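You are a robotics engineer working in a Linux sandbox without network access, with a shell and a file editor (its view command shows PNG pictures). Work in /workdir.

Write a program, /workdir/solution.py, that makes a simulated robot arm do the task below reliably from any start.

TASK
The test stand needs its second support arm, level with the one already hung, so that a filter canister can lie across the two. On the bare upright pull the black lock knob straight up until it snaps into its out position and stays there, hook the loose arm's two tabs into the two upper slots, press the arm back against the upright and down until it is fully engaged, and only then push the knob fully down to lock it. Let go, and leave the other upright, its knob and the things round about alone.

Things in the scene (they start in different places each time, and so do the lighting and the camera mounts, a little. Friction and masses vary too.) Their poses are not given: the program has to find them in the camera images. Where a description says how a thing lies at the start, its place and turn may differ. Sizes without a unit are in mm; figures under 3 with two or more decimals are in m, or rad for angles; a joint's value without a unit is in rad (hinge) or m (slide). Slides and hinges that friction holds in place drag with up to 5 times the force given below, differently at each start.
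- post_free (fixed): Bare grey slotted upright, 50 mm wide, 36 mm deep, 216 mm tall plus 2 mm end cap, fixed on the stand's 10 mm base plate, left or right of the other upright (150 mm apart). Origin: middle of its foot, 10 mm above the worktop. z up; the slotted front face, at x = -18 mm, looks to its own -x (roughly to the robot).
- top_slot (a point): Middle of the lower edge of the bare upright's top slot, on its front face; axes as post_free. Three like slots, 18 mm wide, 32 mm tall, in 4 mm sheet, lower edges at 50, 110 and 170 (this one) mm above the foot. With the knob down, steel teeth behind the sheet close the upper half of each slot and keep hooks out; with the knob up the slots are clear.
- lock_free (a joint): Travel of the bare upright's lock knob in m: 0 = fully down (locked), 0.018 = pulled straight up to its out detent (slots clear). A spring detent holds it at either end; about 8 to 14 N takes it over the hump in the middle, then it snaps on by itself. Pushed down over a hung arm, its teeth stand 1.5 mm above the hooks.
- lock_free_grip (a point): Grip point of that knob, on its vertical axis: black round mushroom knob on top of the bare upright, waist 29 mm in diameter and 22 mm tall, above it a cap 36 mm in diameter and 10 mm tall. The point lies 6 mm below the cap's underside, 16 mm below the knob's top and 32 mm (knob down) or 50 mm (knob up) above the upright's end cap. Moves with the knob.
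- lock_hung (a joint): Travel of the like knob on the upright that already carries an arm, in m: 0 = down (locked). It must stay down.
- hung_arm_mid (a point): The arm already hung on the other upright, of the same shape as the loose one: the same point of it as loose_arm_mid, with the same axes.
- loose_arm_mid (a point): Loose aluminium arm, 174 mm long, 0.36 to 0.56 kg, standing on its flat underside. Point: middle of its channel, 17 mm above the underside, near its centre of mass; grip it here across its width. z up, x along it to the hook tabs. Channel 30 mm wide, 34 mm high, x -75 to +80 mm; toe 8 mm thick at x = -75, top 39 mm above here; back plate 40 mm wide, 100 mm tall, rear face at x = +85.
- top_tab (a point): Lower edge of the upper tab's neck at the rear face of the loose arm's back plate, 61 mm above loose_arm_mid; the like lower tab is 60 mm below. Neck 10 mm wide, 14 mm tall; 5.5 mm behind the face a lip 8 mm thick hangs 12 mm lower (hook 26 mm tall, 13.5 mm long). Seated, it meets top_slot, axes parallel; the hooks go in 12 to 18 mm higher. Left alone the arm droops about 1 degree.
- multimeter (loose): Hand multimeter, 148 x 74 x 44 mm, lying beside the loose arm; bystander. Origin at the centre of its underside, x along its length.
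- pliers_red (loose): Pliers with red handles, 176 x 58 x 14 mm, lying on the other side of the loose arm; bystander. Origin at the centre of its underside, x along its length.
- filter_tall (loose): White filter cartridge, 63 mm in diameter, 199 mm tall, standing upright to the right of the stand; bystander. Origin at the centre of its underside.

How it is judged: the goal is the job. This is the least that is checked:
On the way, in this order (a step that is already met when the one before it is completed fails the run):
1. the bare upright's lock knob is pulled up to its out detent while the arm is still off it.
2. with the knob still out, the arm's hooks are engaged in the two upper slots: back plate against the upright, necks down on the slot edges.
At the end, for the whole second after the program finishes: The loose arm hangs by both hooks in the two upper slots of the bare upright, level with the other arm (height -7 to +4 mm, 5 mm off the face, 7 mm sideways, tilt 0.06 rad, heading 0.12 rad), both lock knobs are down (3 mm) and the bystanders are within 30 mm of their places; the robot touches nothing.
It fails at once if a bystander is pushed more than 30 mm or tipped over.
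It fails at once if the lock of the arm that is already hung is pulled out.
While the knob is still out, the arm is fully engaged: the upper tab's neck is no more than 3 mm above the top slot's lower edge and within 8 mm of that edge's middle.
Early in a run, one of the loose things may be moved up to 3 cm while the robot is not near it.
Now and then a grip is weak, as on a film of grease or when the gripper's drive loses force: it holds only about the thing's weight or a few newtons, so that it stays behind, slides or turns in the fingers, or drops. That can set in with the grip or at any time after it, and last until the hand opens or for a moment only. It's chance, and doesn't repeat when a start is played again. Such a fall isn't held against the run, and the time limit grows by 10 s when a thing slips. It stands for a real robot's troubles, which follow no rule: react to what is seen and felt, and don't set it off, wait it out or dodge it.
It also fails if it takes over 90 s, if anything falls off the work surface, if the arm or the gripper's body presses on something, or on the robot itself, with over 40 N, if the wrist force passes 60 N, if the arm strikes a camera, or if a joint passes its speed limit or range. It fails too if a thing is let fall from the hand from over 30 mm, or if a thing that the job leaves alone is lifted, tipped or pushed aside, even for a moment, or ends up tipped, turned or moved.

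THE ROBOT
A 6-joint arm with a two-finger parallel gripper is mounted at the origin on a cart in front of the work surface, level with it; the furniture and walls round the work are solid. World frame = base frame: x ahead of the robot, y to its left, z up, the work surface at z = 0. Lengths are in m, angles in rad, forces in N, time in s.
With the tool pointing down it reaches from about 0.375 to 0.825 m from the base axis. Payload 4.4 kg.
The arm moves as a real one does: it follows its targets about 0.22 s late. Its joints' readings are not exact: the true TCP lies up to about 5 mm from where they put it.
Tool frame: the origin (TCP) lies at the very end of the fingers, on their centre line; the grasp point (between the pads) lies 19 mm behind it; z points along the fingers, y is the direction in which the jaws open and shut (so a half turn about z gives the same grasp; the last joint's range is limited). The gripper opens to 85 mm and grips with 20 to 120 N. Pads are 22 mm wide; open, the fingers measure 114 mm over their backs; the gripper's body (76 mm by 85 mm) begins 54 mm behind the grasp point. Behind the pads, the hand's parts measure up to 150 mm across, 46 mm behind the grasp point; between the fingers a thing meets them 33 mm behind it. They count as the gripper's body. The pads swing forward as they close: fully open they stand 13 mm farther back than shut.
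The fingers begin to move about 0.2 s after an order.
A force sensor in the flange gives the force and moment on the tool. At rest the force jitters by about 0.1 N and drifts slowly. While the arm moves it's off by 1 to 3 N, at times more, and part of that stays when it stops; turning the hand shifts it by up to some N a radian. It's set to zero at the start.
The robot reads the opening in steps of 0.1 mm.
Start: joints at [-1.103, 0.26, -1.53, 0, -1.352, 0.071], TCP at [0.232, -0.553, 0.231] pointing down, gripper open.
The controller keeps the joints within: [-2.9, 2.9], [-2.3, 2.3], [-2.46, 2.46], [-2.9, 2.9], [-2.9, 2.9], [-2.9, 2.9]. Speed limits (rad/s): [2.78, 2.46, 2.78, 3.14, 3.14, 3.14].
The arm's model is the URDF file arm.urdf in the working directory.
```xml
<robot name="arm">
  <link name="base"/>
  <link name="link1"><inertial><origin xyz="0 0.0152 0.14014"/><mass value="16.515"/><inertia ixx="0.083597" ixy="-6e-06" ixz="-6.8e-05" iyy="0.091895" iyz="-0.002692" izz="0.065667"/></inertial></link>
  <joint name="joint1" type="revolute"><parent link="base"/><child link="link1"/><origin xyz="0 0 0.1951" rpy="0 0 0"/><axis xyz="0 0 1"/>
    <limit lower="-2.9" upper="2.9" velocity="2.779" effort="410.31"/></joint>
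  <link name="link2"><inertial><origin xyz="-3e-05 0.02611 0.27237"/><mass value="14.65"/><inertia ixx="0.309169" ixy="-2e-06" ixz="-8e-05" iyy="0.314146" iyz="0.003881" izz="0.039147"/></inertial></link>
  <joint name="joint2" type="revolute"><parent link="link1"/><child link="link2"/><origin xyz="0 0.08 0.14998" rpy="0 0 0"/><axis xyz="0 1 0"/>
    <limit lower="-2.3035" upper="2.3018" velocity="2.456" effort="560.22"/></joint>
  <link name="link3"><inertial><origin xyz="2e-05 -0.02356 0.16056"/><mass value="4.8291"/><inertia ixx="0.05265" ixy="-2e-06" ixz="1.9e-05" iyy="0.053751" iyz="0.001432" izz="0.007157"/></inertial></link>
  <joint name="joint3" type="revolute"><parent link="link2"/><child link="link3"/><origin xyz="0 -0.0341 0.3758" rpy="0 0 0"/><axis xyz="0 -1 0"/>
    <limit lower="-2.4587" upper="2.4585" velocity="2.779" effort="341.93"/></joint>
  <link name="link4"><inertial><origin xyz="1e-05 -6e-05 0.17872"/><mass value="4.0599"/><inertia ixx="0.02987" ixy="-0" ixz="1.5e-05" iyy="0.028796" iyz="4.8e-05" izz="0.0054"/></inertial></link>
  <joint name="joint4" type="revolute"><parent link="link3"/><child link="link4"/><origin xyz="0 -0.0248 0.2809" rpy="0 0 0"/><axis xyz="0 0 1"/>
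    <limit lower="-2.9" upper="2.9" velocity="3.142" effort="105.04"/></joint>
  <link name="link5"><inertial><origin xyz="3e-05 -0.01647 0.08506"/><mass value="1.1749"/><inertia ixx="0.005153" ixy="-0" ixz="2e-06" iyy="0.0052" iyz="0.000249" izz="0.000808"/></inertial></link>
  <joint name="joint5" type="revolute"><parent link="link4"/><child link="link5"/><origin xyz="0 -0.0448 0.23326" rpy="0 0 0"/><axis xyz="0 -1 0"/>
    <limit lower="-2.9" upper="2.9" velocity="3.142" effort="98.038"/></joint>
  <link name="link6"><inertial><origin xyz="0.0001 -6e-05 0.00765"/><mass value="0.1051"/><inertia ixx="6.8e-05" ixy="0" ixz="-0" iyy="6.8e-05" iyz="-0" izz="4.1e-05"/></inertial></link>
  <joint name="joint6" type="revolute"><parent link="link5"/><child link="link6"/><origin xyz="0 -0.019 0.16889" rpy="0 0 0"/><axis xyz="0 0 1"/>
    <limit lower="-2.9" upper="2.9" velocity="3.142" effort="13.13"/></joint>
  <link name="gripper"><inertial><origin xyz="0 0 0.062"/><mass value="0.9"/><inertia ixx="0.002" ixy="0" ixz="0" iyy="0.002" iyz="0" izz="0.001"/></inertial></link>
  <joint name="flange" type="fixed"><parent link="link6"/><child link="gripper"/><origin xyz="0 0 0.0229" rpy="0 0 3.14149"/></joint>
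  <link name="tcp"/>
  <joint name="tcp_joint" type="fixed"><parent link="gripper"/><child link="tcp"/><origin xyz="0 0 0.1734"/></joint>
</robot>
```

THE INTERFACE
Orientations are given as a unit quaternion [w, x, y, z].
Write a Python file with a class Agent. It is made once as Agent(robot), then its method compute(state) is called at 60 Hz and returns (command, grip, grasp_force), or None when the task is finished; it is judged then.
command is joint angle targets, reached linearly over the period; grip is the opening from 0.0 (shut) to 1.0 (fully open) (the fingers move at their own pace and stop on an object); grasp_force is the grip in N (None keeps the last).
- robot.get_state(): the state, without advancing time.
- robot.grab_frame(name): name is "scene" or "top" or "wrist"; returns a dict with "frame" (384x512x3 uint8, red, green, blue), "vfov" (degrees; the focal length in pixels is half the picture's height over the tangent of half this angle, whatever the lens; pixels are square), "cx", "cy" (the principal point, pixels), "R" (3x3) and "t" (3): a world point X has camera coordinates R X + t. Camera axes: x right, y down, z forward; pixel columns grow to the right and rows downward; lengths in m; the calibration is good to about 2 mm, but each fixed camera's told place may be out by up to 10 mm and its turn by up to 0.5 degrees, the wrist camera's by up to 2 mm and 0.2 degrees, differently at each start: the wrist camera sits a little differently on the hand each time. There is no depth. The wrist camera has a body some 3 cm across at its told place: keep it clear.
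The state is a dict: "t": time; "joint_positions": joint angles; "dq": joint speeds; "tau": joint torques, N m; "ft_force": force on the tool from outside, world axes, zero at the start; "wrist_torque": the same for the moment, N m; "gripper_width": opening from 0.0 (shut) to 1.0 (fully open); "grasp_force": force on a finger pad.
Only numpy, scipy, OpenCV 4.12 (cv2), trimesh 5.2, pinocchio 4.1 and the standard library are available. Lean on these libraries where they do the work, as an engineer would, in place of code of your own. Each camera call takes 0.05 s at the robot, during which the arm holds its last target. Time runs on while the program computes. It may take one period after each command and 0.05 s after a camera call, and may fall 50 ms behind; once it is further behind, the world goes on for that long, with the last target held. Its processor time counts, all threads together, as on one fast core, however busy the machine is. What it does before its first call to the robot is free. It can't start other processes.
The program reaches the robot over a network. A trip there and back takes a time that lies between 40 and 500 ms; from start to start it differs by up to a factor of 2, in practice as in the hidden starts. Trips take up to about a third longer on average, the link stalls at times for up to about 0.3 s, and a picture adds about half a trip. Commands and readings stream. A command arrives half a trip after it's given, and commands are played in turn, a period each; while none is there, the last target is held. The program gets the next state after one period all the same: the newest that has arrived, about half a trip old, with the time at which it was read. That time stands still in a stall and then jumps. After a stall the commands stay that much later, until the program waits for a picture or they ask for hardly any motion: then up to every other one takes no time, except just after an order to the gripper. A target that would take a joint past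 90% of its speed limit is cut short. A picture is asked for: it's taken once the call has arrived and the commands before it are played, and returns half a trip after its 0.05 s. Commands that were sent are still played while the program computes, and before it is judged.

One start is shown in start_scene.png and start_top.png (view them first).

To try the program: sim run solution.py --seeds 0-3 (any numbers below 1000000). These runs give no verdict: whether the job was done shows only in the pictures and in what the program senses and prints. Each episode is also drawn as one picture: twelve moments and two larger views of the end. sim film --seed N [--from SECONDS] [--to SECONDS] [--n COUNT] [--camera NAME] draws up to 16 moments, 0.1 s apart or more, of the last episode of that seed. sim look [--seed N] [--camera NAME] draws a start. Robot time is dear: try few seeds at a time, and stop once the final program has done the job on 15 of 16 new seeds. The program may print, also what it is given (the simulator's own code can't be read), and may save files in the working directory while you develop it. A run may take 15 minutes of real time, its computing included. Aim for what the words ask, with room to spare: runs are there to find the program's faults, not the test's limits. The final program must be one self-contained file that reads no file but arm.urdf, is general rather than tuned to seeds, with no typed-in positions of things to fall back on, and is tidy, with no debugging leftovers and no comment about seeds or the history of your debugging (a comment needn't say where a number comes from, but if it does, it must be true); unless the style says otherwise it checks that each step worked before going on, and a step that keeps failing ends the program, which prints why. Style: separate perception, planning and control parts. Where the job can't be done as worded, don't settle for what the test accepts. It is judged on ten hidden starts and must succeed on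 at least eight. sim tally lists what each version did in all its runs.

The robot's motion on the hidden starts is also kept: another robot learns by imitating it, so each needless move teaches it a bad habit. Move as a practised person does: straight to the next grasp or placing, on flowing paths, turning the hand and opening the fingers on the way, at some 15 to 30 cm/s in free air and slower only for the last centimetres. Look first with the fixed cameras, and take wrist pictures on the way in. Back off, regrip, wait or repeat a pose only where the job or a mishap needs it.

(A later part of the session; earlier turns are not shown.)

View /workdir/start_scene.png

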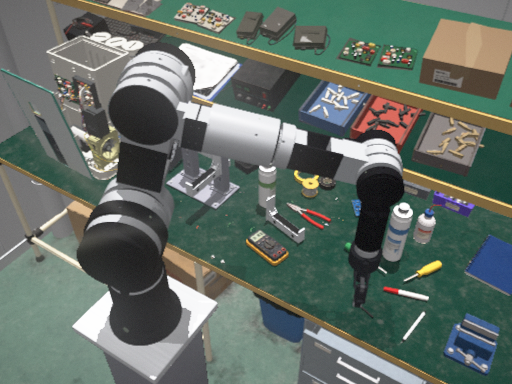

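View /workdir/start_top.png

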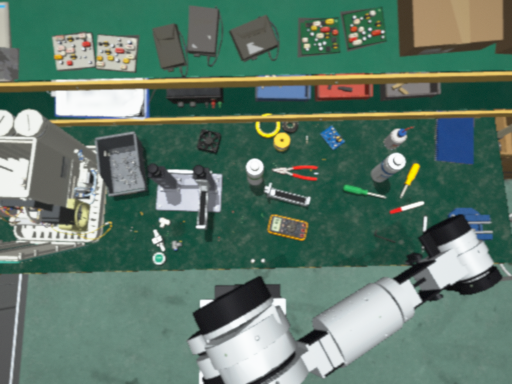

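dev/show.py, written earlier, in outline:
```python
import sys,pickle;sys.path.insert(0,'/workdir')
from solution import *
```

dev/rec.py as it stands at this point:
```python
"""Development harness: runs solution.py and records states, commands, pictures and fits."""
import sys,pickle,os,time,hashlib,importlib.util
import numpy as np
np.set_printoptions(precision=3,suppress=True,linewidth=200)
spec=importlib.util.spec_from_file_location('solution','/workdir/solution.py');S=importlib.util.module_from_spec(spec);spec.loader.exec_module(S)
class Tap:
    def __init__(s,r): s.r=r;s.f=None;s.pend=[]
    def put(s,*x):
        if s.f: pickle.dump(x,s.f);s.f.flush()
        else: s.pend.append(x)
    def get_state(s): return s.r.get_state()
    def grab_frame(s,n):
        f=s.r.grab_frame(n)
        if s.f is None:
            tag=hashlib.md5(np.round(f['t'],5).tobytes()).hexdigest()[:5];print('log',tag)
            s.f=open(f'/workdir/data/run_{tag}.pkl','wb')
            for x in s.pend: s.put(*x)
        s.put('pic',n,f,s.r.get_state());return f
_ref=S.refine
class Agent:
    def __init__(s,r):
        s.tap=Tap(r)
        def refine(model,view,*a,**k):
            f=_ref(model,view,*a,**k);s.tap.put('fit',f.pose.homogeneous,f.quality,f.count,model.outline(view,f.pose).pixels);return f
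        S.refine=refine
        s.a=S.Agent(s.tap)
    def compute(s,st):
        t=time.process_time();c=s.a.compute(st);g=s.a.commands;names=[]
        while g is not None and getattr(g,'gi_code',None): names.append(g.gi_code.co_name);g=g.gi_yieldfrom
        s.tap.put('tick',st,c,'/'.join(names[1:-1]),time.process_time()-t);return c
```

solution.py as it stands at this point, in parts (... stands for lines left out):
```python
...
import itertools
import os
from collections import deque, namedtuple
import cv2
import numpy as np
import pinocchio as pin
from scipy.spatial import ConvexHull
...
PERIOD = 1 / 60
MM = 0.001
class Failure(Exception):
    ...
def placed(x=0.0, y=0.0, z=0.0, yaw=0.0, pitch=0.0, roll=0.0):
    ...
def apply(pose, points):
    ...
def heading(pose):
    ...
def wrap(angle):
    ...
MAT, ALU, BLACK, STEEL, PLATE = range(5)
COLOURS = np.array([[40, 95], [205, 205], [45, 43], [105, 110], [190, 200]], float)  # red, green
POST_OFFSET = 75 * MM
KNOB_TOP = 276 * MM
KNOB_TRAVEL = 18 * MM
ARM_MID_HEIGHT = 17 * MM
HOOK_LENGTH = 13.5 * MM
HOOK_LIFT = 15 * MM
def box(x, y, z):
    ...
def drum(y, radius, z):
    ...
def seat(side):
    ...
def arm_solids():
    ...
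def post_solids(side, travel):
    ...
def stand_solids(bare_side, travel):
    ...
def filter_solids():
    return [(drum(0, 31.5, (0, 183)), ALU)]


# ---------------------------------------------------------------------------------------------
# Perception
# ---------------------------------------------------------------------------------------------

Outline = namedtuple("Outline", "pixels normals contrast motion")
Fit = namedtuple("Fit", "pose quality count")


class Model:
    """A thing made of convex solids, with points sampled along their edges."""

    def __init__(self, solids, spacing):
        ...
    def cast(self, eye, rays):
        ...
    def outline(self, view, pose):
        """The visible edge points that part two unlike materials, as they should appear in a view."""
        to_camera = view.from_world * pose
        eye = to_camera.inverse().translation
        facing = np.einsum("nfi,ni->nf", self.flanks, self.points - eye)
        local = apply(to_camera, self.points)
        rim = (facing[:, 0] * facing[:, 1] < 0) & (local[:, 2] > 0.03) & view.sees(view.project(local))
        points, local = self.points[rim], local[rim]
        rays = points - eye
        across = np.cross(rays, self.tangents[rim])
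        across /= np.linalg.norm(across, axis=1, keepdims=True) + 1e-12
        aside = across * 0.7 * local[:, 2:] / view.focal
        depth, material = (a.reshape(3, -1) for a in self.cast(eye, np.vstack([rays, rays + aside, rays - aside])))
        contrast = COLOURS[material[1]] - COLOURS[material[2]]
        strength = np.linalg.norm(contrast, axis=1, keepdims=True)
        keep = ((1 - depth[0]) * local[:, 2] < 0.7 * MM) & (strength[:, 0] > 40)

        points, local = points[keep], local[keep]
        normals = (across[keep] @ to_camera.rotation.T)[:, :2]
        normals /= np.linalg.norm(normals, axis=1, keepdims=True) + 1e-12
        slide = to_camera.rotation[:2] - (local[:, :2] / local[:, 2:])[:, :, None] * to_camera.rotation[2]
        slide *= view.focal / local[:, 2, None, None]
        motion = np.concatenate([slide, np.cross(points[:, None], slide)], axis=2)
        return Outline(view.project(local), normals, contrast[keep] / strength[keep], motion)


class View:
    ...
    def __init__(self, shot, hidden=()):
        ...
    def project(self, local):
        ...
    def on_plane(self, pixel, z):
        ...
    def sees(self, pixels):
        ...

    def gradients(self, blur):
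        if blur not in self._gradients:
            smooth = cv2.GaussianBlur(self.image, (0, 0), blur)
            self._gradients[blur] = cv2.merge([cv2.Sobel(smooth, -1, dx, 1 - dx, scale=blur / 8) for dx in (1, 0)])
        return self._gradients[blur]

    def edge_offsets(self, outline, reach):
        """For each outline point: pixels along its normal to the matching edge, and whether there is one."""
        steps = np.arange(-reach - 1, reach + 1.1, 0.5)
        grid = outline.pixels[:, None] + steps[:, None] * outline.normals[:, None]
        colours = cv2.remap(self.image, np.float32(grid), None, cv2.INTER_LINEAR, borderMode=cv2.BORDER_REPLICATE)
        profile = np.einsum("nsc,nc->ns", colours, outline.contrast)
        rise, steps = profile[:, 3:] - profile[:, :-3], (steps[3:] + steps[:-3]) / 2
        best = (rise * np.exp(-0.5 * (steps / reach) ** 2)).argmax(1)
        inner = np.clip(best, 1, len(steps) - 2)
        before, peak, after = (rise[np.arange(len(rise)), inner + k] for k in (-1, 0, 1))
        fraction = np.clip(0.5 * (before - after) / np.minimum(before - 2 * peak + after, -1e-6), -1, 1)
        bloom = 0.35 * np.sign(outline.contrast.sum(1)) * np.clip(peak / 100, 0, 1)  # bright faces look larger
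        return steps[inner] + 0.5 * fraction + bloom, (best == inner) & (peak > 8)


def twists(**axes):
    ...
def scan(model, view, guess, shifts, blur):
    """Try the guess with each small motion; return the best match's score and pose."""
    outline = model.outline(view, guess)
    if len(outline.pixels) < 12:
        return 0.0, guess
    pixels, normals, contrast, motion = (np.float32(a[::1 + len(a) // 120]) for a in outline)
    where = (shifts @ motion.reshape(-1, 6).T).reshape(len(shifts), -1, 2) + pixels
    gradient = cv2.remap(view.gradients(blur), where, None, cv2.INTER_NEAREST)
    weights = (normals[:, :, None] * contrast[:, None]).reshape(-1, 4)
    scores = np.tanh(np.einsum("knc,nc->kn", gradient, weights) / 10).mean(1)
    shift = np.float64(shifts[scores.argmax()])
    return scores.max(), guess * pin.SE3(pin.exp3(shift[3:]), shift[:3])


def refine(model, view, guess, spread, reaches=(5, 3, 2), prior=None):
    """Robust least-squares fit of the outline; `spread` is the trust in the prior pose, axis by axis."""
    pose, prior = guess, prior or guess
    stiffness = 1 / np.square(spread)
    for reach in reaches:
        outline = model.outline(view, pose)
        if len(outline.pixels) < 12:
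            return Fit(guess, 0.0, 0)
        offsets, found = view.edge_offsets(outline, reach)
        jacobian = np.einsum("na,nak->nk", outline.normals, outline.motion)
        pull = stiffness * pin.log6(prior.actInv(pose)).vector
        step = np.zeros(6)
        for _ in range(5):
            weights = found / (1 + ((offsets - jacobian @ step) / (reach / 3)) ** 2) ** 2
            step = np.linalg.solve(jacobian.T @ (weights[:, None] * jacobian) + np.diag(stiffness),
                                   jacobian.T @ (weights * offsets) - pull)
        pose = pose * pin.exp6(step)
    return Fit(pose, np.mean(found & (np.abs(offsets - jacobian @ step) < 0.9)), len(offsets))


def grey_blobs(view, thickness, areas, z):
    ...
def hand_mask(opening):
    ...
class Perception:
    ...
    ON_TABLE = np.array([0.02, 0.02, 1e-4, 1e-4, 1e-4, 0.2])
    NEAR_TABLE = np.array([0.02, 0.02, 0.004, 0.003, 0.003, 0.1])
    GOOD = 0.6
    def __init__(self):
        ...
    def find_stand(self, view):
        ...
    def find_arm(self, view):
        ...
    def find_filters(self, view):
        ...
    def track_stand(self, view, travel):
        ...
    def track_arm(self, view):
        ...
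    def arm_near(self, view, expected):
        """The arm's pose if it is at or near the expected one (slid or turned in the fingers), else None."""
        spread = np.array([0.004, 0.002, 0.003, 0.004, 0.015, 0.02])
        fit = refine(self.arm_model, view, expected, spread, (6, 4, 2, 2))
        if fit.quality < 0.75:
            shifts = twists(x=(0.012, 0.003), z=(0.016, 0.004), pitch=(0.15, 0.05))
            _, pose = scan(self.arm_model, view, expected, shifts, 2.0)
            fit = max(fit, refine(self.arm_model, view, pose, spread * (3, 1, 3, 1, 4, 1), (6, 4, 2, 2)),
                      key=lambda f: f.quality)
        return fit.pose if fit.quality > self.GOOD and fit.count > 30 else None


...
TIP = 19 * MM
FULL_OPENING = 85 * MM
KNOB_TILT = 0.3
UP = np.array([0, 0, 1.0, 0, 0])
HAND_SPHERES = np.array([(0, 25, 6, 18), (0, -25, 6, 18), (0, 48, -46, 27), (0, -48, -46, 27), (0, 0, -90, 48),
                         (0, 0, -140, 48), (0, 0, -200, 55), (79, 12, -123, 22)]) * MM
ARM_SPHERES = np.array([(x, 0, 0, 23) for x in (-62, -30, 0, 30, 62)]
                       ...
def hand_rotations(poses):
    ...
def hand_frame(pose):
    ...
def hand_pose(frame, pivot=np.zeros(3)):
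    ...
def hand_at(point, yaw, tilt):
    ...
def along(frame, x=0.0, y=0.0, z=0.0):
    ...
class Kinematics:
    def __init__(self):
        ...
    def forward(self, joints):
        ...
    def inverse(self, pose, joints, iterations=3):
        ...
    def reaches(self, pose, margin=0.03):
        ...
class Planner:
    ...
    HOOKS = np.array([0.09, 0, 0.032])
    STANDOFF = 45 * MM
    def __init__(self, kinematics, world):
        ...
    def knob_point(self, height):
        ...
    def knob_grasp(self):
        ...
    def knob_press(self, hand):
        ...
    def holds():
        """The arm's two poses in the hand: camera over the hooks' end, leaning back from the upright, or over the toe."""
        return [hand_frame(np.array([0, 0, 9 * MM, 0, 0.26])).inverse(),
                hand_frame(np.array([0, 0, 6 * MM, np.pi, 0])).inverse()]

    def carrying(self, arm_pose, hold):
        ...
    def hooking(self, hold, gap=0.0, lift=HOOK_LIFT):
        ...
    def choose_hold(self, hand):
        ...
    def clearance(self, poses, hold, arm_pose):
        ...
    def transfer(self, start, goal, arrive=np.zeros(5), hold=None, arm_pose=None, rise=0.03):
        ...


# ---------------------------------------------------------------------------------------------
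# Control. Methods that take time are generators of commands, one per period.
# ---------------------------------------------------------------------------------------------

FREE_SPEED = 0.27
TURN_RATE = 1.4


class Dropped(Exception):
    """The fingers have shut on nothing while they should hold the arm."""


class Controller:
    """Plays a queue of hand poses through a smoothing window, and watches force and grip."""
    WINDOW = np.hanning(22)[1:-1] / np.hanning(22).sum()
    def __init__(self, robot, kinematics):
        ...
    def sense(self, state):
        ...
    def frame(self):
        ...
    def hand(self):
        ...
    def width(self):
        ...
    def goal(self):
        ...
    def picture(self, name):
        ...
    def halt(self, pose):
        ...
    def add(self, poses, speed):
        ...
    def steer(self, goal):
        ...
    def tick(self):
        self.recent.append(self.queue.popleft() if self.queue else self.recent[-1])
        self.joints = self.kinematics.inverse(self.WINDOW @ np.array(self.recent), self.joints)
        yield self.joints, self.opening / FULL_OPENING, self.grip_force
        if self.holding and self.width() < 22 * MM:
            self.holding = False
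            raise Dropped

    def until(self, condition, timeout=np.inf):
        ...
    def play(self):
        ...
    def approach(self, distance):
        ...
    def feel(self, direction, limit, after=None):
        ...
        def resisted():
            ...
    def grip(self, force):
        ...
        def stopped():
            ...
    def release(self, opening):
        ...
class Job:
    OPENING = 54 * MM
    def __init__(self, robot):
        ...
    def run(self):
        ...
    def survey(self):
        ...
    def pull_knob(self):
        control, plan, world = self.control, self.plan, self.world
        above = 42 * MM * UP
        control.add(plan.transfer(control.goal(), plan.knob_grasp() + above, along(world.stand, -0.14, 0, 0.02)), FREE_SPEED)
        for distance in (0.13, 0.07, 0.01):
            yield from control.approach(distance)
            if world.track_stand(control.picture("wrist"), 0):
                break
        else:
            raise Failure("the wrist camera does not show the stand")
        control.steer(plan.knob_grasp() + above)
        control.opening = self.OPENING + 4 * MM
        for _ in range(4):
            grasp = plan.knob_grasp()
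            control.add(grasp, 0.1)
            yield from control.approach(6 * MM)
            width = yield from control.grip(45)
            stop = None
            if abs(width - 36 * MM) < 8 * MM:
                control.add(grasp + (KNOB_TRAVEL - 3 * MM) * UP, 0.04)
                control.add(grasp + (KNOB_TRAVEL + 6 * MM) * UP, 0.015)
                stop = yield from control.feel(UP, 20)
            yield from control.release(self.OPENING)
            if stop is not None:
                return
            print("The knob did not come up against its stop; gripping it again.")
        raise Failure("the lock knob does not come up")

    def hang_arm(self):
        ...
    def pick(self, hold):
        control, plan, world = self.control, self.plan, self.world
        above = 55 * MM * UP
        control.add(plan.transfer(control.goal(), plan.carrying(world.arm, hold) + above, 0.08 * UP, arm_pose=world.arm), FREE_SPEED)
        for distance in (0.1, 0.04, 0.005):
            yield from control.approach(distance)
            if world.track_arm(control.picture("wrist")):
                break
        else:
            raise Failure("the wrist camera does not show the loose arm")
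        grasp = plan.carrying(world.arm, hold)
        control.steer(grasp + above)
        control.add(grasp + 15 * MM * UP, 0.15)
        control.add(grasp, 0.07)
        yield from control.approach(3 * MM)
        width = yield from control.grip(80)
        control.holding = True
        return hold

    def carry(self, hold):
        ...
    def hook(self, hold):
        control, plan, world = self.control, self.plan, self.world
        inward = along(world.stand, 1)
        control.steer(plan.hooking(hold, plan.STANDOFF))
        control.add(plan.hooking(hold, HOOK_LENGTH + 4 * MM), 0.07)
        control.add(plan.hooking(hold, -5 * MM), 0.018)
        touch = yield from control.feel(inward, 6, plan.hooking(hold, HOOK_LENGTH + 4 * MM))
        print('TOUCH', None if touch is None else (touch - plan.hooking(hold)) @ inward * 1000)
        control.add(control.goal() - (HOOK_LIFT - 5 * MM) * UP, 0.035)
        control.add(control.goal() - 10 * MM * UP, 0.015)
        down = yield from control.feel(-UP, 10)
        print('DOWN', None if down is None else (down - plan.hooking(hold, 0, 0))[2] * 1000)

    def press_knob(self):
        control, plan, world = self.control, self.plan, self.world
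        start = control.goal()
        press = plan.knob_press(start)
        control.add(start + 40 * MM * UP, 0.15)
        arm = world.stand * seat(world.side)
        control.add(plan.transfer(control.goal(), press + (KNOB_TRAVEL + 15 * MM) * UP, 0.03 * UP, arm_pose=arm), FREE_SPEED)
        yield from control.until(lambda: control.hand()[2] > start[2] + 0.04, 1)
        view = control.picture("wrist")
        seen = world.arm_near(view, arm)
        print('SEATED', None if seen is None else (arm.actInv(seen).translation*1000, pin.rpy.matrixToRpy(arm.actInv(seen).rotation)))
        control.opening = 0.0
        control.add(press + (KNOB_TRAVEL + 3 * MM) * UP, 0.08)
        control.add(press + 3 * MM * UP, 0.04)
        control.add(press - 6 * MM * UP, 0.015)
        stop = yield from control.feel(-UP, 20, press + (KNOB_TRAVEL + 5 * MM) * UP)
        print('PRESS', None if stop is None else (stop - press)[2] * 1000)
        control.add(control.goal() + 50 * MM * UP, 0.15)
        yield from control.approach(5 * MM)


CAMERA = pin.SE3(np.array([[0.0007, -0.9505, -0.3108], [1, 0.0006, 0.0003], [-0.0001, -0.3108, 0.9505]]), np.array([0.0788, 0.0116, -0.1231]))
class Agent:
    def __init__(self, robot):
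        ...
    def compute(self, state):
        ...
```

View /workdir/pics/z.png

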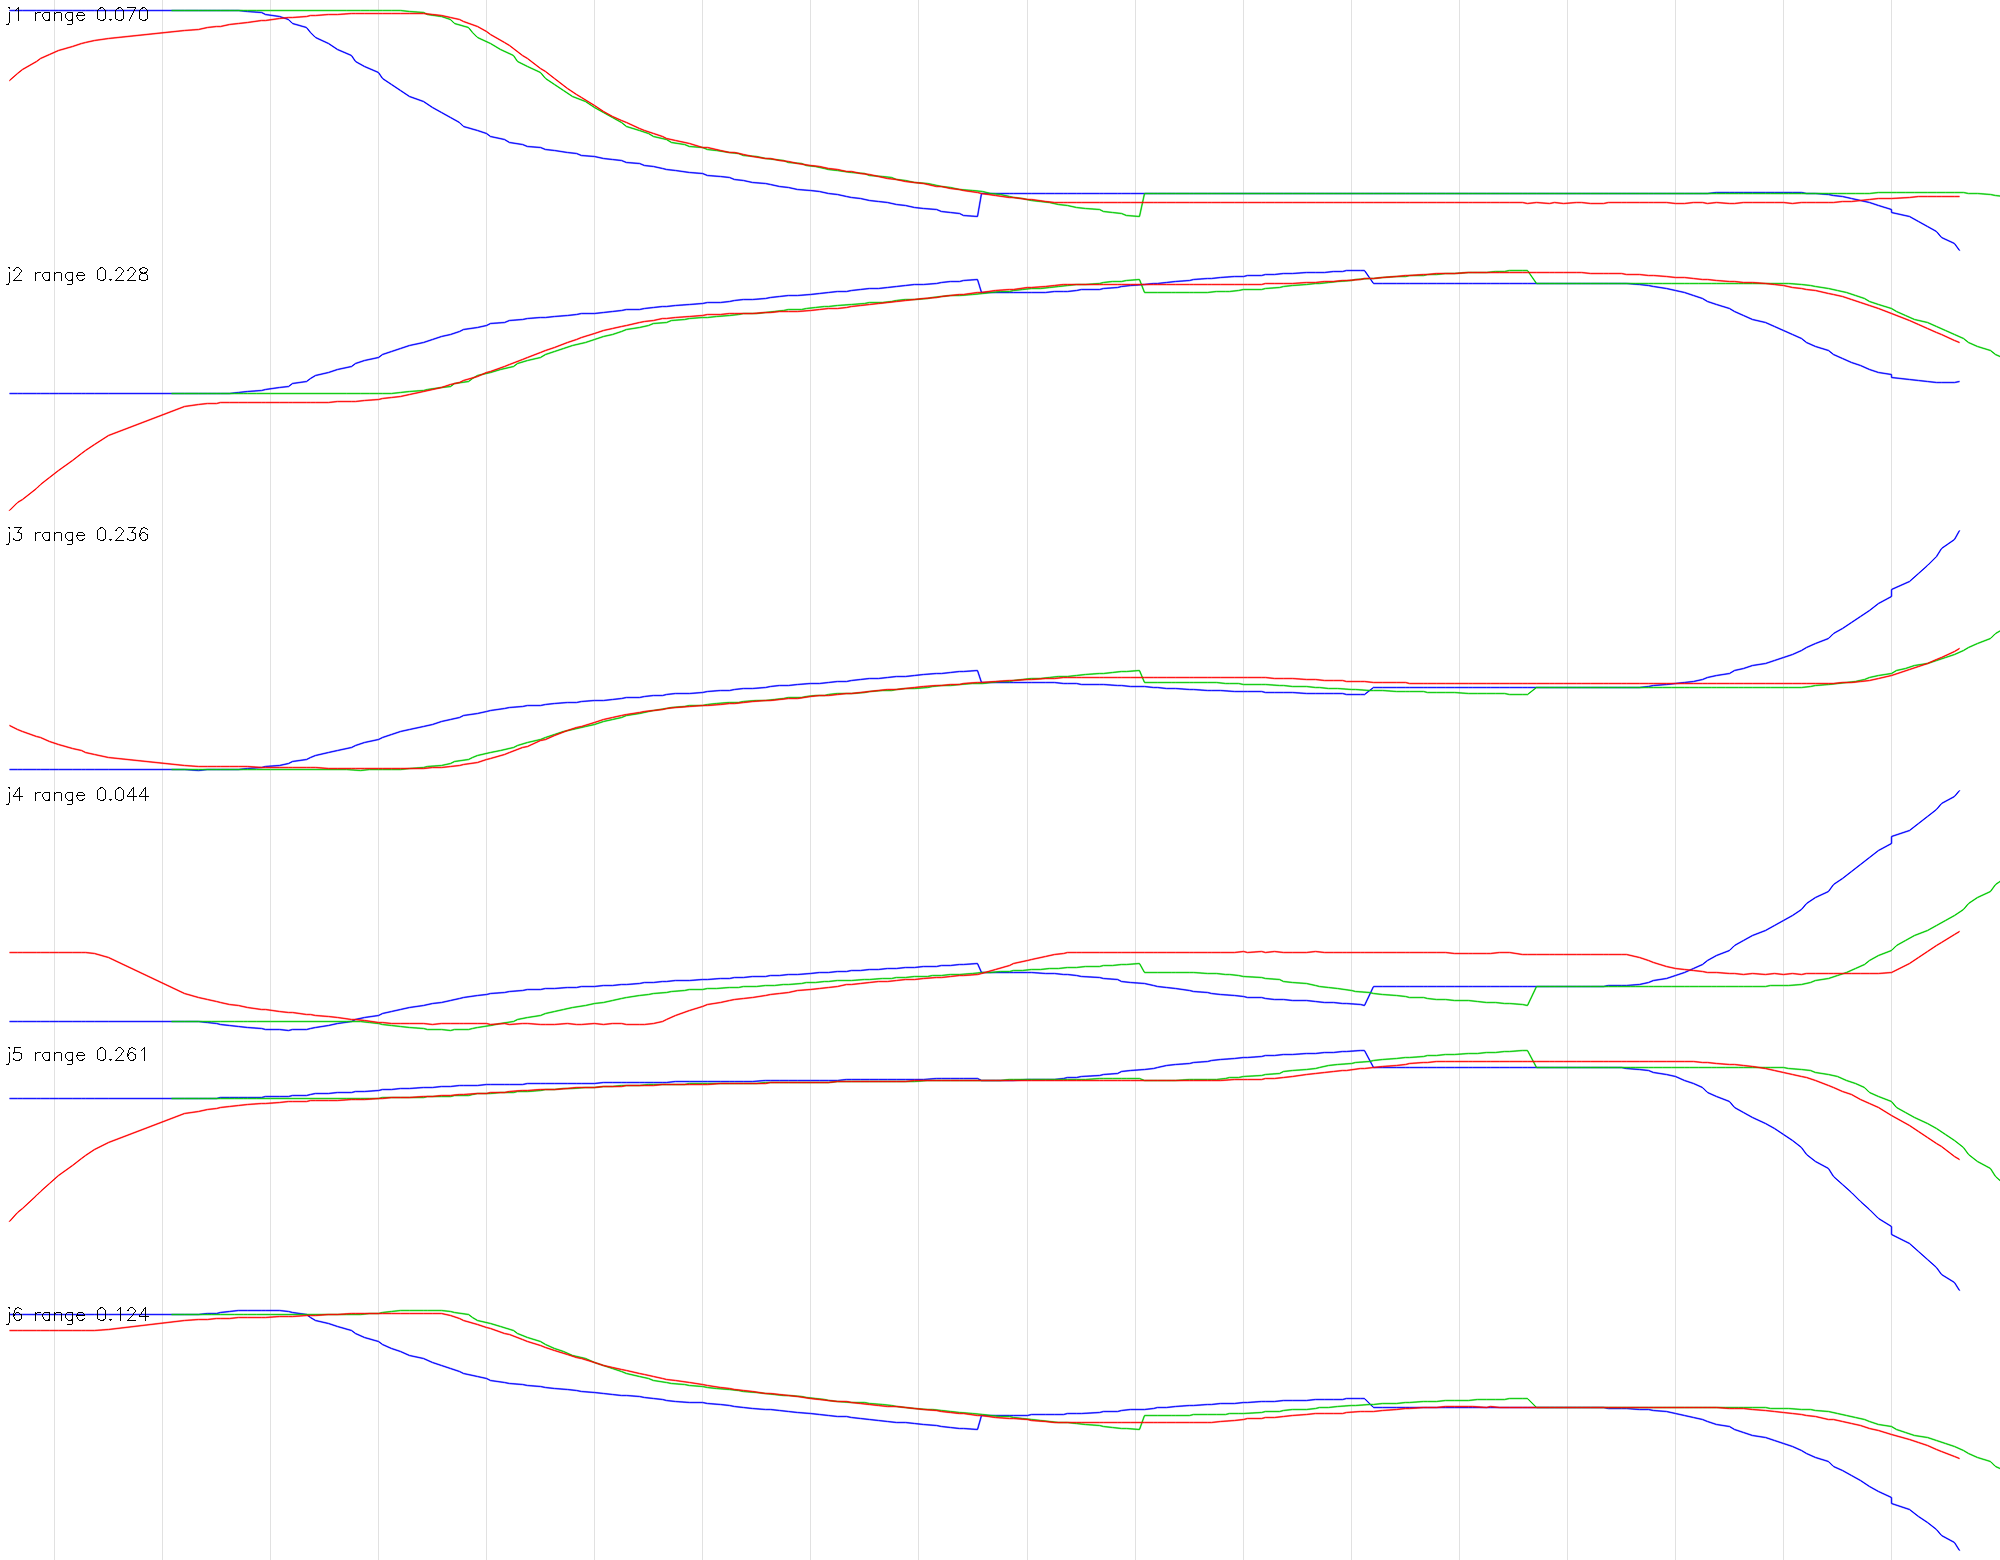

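```bash
cd /workdir; cat > dev/sysid2.py <<'E'
from show import *
from scipy import signal
from scipy.optimize import least_squares
def series(tag):
    L=[e for e in load(tag) if e[0]=='tick' and e[2] is not None]
    t=np.array([e[1]['t'] for e in L]);q=np.array([e[1]['joint_positions'] for e in L]);c=np.array([e[2][0] for e in L])
    # send clock: ticks, with jumps at pictures
    s=np.arange(len(t))/60;brk=[0]+[i for i in range(1,len(t)) if t[i]-t[i-1]>.09]+[len(t)]
    for a,b in zip(brk[:-1],brk[1:]):
        lo=a+1 if b>a+1 else a
        s[a:b]+=np.percentile((t-s)[lo:b],80)
    for i in brk[:-1]:
        if i>0 and i+1<len(s): s[i-1]=s[i]-1/60
    g=np.arange(0,t[-1],1/240);k=np.clip(np.searchsorted(np.maximum.accumulate(s),g)-1,0,None)
    return t,q,g,c[k]
for tag in sys.argv[1:]:
  t,q,g,c=series(tag);m=(t<4.6)|((t>6.2)&(t<9.3))|((t>10.4)&(t<14))
  for j in range(6):
    def f(p):
        d,T,w,z=p;b,a=signal.bilinear([w*w],np.polymul([T,1],[1,2*z*w,w*w]),240)
        y=signal.lfilter(b,a,c[:,j]-c[0,j])+c[0,j]
        return (np.interp(t-d,g,y)-q[:,j])[m]
    r=least_squares(f,[.1,.1,12,.6],bounds=([0,.001,3,.1],[.3,.3,60,2]),loss='soft_l1',f_scale=.001);p=r.x
    print(j+1,p,'lag %.3f'%(p[0]+p[1]+2*p[3]/p[2]),'rms %.4f'%f(p).std())
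E
python dev/sysid2.py 56d72
```

```text
1 [ 0.112  0.141 14.44   0.456] lag 0.316 rms 0.0065
2 [0.152 0.001 8.958 0.703] lag 0.310 rms 0.0069
3 [ 0.146  0.109 55.224  1.661] lag 0.315 rms 0.0044
4 [ 0.076  0.209 10.427  0.347] lag 0.351 rms 0.0022
5 [ 0.144  0.134 19.96   0.494] lag 0.327 rms 0.0049
6 [ 0.056  0.112 11.154  0.825] lag 0.316 rms 0.0055
```

```bash
cd /workdir; python - <<'E'
s=open('solution.py').read()
def rep(a,b,n=1):
    global s
    assert s.count(a)>=1,a
    s=s.replace(a,b)
rep('"pixels normals contrast motion")','"pixels normals contrast motion outer")')
rep("contrast[keep] / strength[keep], motion)","contrast[keep] / strength[keep], motion,\n                       (material[1:, keep] == MAT).any(0))")
rep("for a in outline)","for a in outline[:4])")
rep("def edge_offsets(self, outline, reach):","def edge_offsets(self, outline, reach, any_background):")
rep("        best = (rise *","        if any_background:\n            rise = np.where(outline.outer[:, None], np.maximum(rise, -0.5 * rise), rise)\n        best = (rise *")
rep("reaches=(5, 3, 2), prior=None):","reaches, any_background=False):")
rep("trust in the prior pose","trust in the guess")
rep("pose, prior = guess, prior or guess","pose = guess")
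rep("prior.actInv","guess.actInv")
rep("view.edge_offsets(outline, reach)","view.edge_offsets(outline, reach, any_background)")
rep("expected, spread, (6, 4, 2, 2))","expected, spread, (6, 4, 2, 2), True)")
rep("(3, 1, 3, 1, 4, 1), (6, 4, 2, 2))","(3, 1, 3, 1, 4, 1), (6, 4, 2, 2), True)")
rep("np.array([0, 0, 9 * MM, 0, 0.26])","np.array([5 * MM, 0, 9 * MM, 0, 0.27])")
rep("np.array([0, 0, 6 * MM, np.pi, 0])","np.array([3 * MM, 0, 6 * MM, np.pi, 0])")
a=s.index("    def feel(");b=s.index("    def grip(")
s=s[:a]+'''    def force(self):
        return np.mean(self.forces, 0)

    def feel(self, direction, limit, zero, lean=None):
        """Play the queue until something resists the motion by `limit` newtons, and stop there.

        `zero` is the force reading out of contact. With `lean`, a direction, the hand keeps a light pressure that
        way. The target waits while no new reading arrives. Returns the hand's pose at contact, or None.
        """
        direction, goal = direction[:3], self.goal()
        ages = deque(maxlen=4)
        idle = 0.0
        while (zero - self.forces[-1]) @ direction < limit:
            if idle > 0.8 or (goal - self.hand())[:3] @ direction < 0.3 * MM:
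                return None
            ages.append(self.state["t"])
            if len(ages) == ages.maxlen and ages[0] == ages[-1]:
                yield self.command()
                continue
            if lean is not None:
                pressure = (zero - self.forces[-1]) @ lean[:3]
                self.shift(lean * np.clip(0.25 * (LIGHT_PRESSURE - pressure), -4, 2) * MM * PERIOD)
            yield from self.tick()
            idle += 0 if self.queue else PERIOD
        target = self.WINDOW @ np.array(self.recent)
        target[:3] -= direction * ((target - self.hand())[:3] @ direction + 0.5 * MM)
        self.halt(target)
        return self.hand()

    def shift(self, change):
        self.queue = deque(pose + change for pose in self.queue)
        self.recent.extend([pose + change for pose in self.recent])

    def command(self):
        return self.joints, self.opening / FULL_OPENING, self.grip_force

'''+s[b:]
rep("        yield self.joints, self.opening / FULL_OPENING, self.grip_force\n        if self.holding","        yield self.command()\n        if self.holding")
rep("TURN_RATE = 1.4\n","TURN_RATE = 1.4\nLIGHT_PRESSURE = 7.0\n")
rep("""            width = yield from control.grip(45)""","""            zero = control.force()
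            width = yield from control.grip(40)""")
rep("""(KNOB_TRAVEL - 3 * MM) * UP, 0.04)
                control.add(grasp + (KNOB_TRAVEL + 6 * MM) * UP, 0.015)
                stop = yield from control.feel(UP, 20)""","""(KNOB_TRAVEL - 2 * MM) * UP, 0.035)
                control.add(grasp + (KNOB_TRAVEL + 7 * MM) * UP, 0.012)
                stop = yield from control.feel(UP, 19, zero)
                print('PULL', None if stop is None else (stop - grasp)[2] * 1000)""")
rep("(0.13, 0.07, 0.01)","(0.18, 0.07, 0.01)")
rep("(0.1, 0.04, 0.005)","(0.14, 0.05, 0.005)")
rep("control.grip(80)","control.grip(60)")
a=s.index("        control.add(plan.hooking(hold, HOOK_LENGTH + 4");b=s.index("        print('DOWN'")
s=s[:a]+'''        control.add(plan.hooking(hold, HOOK_LENGTH + 7 * MM), 0.05)
        control.add(plan.hooking(hold, 3 * MM), 0.018)
        control.add(plan.hooking(hold, -5 * MM), 0.008)
        yield from control.until(lambda: (plan.hooking(hold) - control.hand()) @ inward < HOOK_LENGTH + 5 * MM, 1)
        zero = control.force()
        touch = yield from control.feel(inward, 5, zero)
        print('TOUCH', None if touch is None else (touch - plan.hooking(hold)) @ inward * 1000)
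        control.add(control.goal() - (HOOK_LIFT - 3 * MM) * UP, 0.025)
        control.add(control.goal() - 8 * MM * UP, 0.01)
        down = yield from control.feel(-UP, 15, zero, inward)
'''+s[b:]
rep("""        control.add(press + 3 * MM * UP, 0.04)
        control.add(press - 6 * MM * UP, 0.015)
        stop = yield from control.feel(-UP, 20, press + (KNOB_TRAVEL + 5 * MM) * UP)""","""        control.add(press + 3 * MM * UP, 0.035)
        control.add(press - 6 * MM * UP, 0.01)
        yield from control.approach(KNOB_TRAVEL + 13 * MM)
        stop = yield from control.feel(-UP, 19, control.force())""")
open('solution.py','w').write(s)
E
sim run dev/rec.py --seeds 0; python dev/show.py 56d72 4.2 6.5 3 | cut -c1-190
```

```text
seed 0: stopped at 8.95 s: the force at the wrist passed 60 N (8.95 s, 0.14 s of it while the program computed)
  peaks (forces smoothed over 0.04 s; joint_speed as a share of its limit): {'wrist_N': 62.27, 'joint_speed': 0.26}
  printed:
    log 56d72
    PULL None
    The knob did not come up against its stop; gripping it again.
    PULL 0.903561195234881
seed 0 drawn, picture: /workdir/pics/film_19_0.png
1 run
  PIC 0 top 0.1
     fit [0.624 0.154 0.   ] [ 0.    -0.    -0.226] 0.86 385
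     fit [0.624 0.154 0.   ] [ 0.    -0.    -0.226] 0.86 385
     fit [0.624 0.154 0.   ] [ 0.    -0.    -0.223] 0.6 375
     fit [ 0.464 -0.258  0.017] [ 0.    -0.    -1.234] 0.98 356
     fit [ 0.471 -0.277  0.017] [-0.    0.    1.89] 0.66 361
     fit [ 0.572 -0.161  0.017] [ 0.    -0.    -1.096] 0.46 339
0.00 pull_knob/approach/until [ 0.232 -0.553  0.25  -1.174 -0.001] [0. 0. 0.] F [0. 0. 0.] M [-0. -0.  0.] w 84.9 g 0 cpu 445
  PIC 1 wrist 3.0417
     fit [0.614 0.159 0.003] [ 0.004 -0.    -0.206] 0.75 231
2.88 pull_knob/approach/until [ 0.47  -0.031  0.318 -0.37   0.252] [59.  71.6  3.3] F [-8.  -2.5 -2.7] M [-0.01  0.46  0.01] w 84.9 g 0 cpu 96
4.16 pull_knob/grip/until [ 0.598  0.084  0.284 -0.207  0.304] [ 0.6  0.7 -5.8] F [-9.4 -3.7 -3.1] M [-0.07  0.56  0.03] w 58.0 g 0 cpu 2
4.20 pull_knob/grip/until [ 0.598  0.084  0.282 -0.207  0.303] [ 0.6  0.8 -4.2] F [-9.3 -3.  -2.7] M [-0.05  0.55  0.03] w 58.0 g 0 cpu 0
4.24 pull_knob/grip/until [ 0.598  0.084  0.281 -0.207  0.302] [ 0.3  0.6 -3. ] F [-9.1 -3.3 -2.5] M [-0.07  0.53  0.01] w 58.0 g 0 cpu 0
4.30 pull_knob/grip/until [ 0.599  0.084  0.28  -0.207  0.301] [ 0.1  0.3 -1.6] F [-9.  -3.2 -3. ] M [-0.08  0.54  0.01] w 58.0 g 0 cpu 1
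4.34 pull_knob/grip/until [ 0.599  0.085  0.279 -0.207  0.3  ] [ 0.1  0.1 -0.9] F [-9.7 -3.2 -3.5] M [-0.07  0.56  0.01] w 58.0 g 0 cpu 0
4.39 pull_knob/grip/until [ 0.599  0.085  0.278 -0.206  0.3  ] [-0.  -0.1 -0.4] F [-9.8 -3.2 -3.4] M [-0.06  0.56  0.03] w 58.0 g 0 cpu 0
4.45 pull_knob/grip/until [ 0.599  0.085  0.278 -0.206  0.3  ] [-0.1 -0.2 -0.1] F [-9.5 -3.1 -3.6] M [-0.07  0.55  0.01] w 54.5 g 0 cpu 1
4.49 pull_knob/grip/until [ 0.599  0.085  0.278 -0.206  0.3  ] [-0.1 -0.2 -0.1] F [-9.6 -3.1 -3.4] M [-0.07  0.56  0.01] w 48.6 g 0 cpu 0
4.55 pull_knob/grip/until [ 0.599  0.085  0.278 -0.206  0.3  ] [-0.2 -0.2 -0.2] F [-9.5 -3.1 -3.1] M [-0.08  0.56  0.  ] w 39.8 g 0 cpu 1
4.60 pull_knob/grip/until [ 0.599  0.084  0.278 -0.206  0.301] [-0.3  0.7 -0.4] F [-37.  -23.4  15.5] M [-4.1   4.46 -1.65] w 34.3 g 41 cpu 0
4.63 pull_knob/grip/until [ 0.599  0.084  0.278 -0.206  0.301] [-0.3  0.8 -0.5] F [-40.  -14.2  12.5] M [-2.36  5.01 -1.19] w 34.3 g 41 cpu 0
4.66 pull_knob/feel [ 0.599  0.084  0.278 -0.206  0.301] [-0.4  0.9 -0.5] F [-40.2 -14.2  13.3] M [-2.33  4.99 -1.16] w 34.3 g 41 cpu 0
4.70 pull_knob/feel [ 0.599  0.084  0.278 -0.206  0.301] [-0.3  0.8 -0.4] F [-40.3 -14.1  12.9] M [-2.33  4.99 -1.17] w 34.3 g 41 cpu 0
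4.75 pull_knob/feel [ 0.599  0.084  0.278 -0.206  0.301] [-0.4  0.8 -0.3] F [-40.1 -14.4  13.1] M [-2.33  5.01 -1.17] w 34.3 g 41 cpu 0
4.80 pull_knob/feel [ 0.599  0.084  0.278 -0.206  0.301] [-0.4  0.8  0.3] F [-40.  -14.1  12.8] M [-2.33  5.02 -1.16] w 34.3 g 41 cpu 1
4.84 pull_knob/feel [ 0.599  0.084  0.278 -0.206  0.301] [-0.3  0.9  1.4] F [-40.2 -14.1  13. ] M [-2.33  5.   -1.17] w 34.3 g 41 cpu 0
4.90 pull_knob/feel [ 0.599  0.084  0.278 -0.206  0.301] [-0.3  0.9  2.8] F [-40.1 -14.1  12.8] M [-2.32  5.   -1.16] w 34.3 g 41 cpu 0
4.95 pull_knob/feel [ 0.599  0.084  0.278 -0.206  0.301] [-0.4  0.8  4.6] F [-40.1 -14.1  12.8] M [-2.33  5.01 -1.16] w 34.3 g 41 cpu 1
4.99 pull_knob/feel [ 0.599  0.084  0.278 -0.206  0.301] [-0.4  0.8  6.4] F [-40.1 -14.4  12.9] M [-2.32  5.01 -1.16] w 34.3 g 41 cpu 0
5.04 pull_knob/feel [ 0.599  0.084  0.278 -0.206  0.301] [-0.3  0.9  8.1] F [-40.3 -14.5  12.9] M [-2.33  5.01 -1.16] w 34.3 g 41 cpu 0
5.09 pull_knob/feel [ 0.599  0.084  0.278 -0.206  0.301] [-0.3  0.9  9.9] F [-36.2 -12.6  12.9] M [-2.02  4.3  -1.02] w 34.3 g 41 cpu 0
5.14 pull_knob/feel [ 0.599  0.084  0.278 -0.206  0.301] [-0.1  0.9 11.7] F [-28.4  -9.8  12.9] M [-1.47  2.9  -0.76] w 34.3 g 41 cpu 0
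5.19 pull_knob/feel [ 0.599  0.084  0.278 -0.206  0.3  ] [ 0.   1.  13.3] F [-20.1  -7.   13.6] M [-0.89  1.4  -0.47] w 34.3 g 41 cpu 0
5.25 pull_knob/feel [ 0.599  0.084  0.278 -0.206  0.3  ] [ 0.2  1.  14.7] F [-10.5  -3.8  11.1] M [-0.19 -0.15 -0.15] w 34.3 g 40 cpu 0
5.29 pull_knob/feel [ 0.598  0.084  0.279 -0.207  0.299] [ 0.3  1.1 15.6] F [-2.5 -1.3 -5.7] M [ 0.42 -0.61  0.06] w 34.3 g 40 cpu 0
5.34 pull_knob/feel [ 0.598  0.084  0.279 -0.207  0.298] [ 0.5  1.2 15.8] F [  5.3   2.9 -16.2] M [ 1.31 -1.47  0.4 ] w 34.2 g 42 cpu 0
5.39 pull_knob/feel [ 0.598  0.083  0.28  -0.207  0.298] [ 0.5  1.2 15.4] F [  3.2   5.5 -13.7] M [ 1.73 -1.22  0.48] w 34.2 g 42 cpu 0
5.45 pull_knob/feel [ 0.598  0.083  0.282 -0.207  0.297] [ 0.4  1.3 14.6] F [ -0.4   8.  -11.4] M [ 2.28 -0.7   0.6 ] w 34.2 g 42 cpu 0
5.49 pull_knob/feel [ 0.598  0.083  0.283 -0.207  0.297] [ 0.3  1.3 14.2] F [ -2.6   9.5 -10.6] M [ 2.6  -0.31  0.67] w 34.2 g 43 cpu 1
5.54 pull_knob/feel [ 0.598  0.083  0.284 -0.207  0.297] [ 0.3  1.2 13.5] F [-3.4  6.3 -9.9] M [ 1.99 -0.23  0.46] w 34.2 g 43 cpu 0
5.59 pull_knob/feel [ 0.598  0.084  0.285 -0.207  0.296] [ 0.3  1.2 13.1] F [-4.1  4.5 -8.9] M [ 1.61 -0.25  0.34] w 34.2 g 43 cpu 0
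5.65 pull_knob/feel [ 0.598  0.084  0.286 -0.206  0.297] [ 0.3  1.2 12.5] F [-4.7  5.3 -8. ] M [ 1.74 -0.18  0.38] w 34.2 g 43 cpu 0
5.69 pull_knob/feel [ 0.598  0.084  0.287 -0.206  0.297] [ 0.3  1.2 12.4] F [-4.8  5.8 -7.5] M [ 1.88 -0.14  0.41] w 34.2 g 43 cpu 0
5.75 pull_knob/feel [ 0.598  0.083  0.288 -0.206  0.297] [ 0.3  1.2 12. ] F [-4.9  6.4 -6.8] M [ 1.99 -0.1   0.43] w 34.2 g 43 cpu 1
5.80 pull_knob/feel [ 0.598  0.083  0.289 -0.206  0.297] [ 0.3  1.2 11.8] F [-5.5  7.  -6.5] M [ 2.03 -0.04  0.43] w 34.2 g 43 cpu 0
5.85 pull_knob/feel [ 0.598  0.083  0.289 -0.206  0.297] [ 0.3  1.2 11.7] F [-5.9  7.3 -6.2] M [2.06 0.02 0.45] w 34.2 g 43 cpu 0
5.90 pull_knob/feel [ 0.598  0.083  0.29  -0.206  0.297] [ 0.3  1.2 11.7] F [-6.5  7.2 -5.3] M [2.11 0.08 0.46] w 34.2 g 43 cpu 0
5.95 pull_knob/feel [ 0.598  0.083  0.291 -0.206  0.297] [ 0.3  1.3 11.6] F [-6.5  7.7 -5.2] M [2.17 0.13 0.46] w 34.2 g 43 cpu 0
6.00 pull_knob/feel [ 0.598  0.083  0.291 -0.206  0.297] [ 0.3  1.2 11.4] F [-7.   8.4 -4.4] M [2.24 0.18 0.48] w 34.2 g 43 cpu 0
6.05 pull_knob/feel [ 0.598  0.083  0.292 -0.206  0.297] [ 0.3  1.2 11. ] F [-8.   8.4 -4.1] M [2.28 0.25 0.49] w 34.2 g 43 cpu 0
6.10 pull_knob/feel [ 0.598  0.084  0.293 -0.206  0.297] [ 0.3  1.1 10.5] F [-6.4  4.7 -4. ] M [ 1.46 -0.    0.27] w 34.2 g 43 cpu 0
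6.15 pull_knob/feel [ 0.598  0.084  0.293 -0.206  0.297] [0.3 1.2 9.9] F [-7.3  5.2 -3.5] M [1.62 0.12 0.32] w 34.2 g 43 cpu 0
6.19 pull_knob/feel [ 0.598  0.084  0.294 -0.206  0.297] [0.3 1.2 9.4] F [-8.1  5.6 -3.2] M [1.74 0.23 0.33] w 34.2 g 43 cpu 0
6.24 pull_knob/feel [ 0.598  0.083  0.294 -0.206  0.297] [0.3 1.2 9. ] F [-9.1  6.4 -2.8] M [1.86 0.36 0.36] w 34.2 g 43 cpu 0
6.29 pull_knob/feel [ 0.598  0.083  0.294 -0.206  0.297] [0.3 1.2 8.6] F [-9.6  6.6 -2.3] M [1.95 0.44 0.38] w 34.2 g 43 cpu 0
6.35 pull_knob/feel [ 0.598  0.083  0.295 -0.206  0.297] [0.3 1.2 8.3] F [-9.8  7.5 -1.7] M [2.   0.48 0.4 ] w 34.2 g 43 cpu 0
6.39 pull_knob/feel [ 0.598  0.083  0.295 -0.206  0.297] [0.3 1.2 8.1] F [-9.9  7.4 -1.6] M [2.04 0.49 0.4 ] w 34.2 g 43 cpu 0
6.45 pull_knob/feel [ 0.599  0.083  0.295 -0.206  0.298] [0.3 1.2 8. ] F [-10.    7.8  -1.5] M [2.09 0.49 0.41] w 34.2 g 43 cpu 0
6.49 pull_knob/feel [ 0.598  0.083  0.295 -0.206  0.297] [0.3 1.2 8. ] F [-9.9  7.9 -1.5] M [2.11 0.47 0.42] w 34.2 g 43 cpu 0
6.64 pull_knob/release/until [ 0.598  0.083  0.295 -0.206  0.297] [0.3 1.2 7.9] F [-9.8  7.9 -1.3] M [2.13 0.47 0.43] w 34.2 g 43 cpu 1
6.99 pull_knob/approach/until [ 0.598  0.083  0.295 -0.205  0.296] [0.8 1.5 8.1] F [-9.3 -2.9 -3.4] M [-0.06  0.55  0.01] w 46.1 g 0 cpu 0
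7.72 pull_knob/grip/until [ 0.598  0.086  0.283 -0.205  0.301] [ 0.9 -0.9 -4.9] F [-9.9 -2.7 -3.8] M [-0.07  0.57  0.01] w 54.0 g 0 cpu 0
8.20 pull_knob/feel [ 0.598  0.084  0.277 -0.208  0.299] [0.3 0.8 0.6] F [-34.7 -16.3   5.4] M [-2.03  4.01 -1.22] w 34.6 g 43 cpu 0
8.89 pull_knob/release/until [ 0.598  0.084  0.279 -0.207  0.296] [ 1.1  1.1 -0.5] F [  5.8   0.9 -32.1] M [ 1.37 -0.45  0.19] w 34.4 g 43 cpu 1
```

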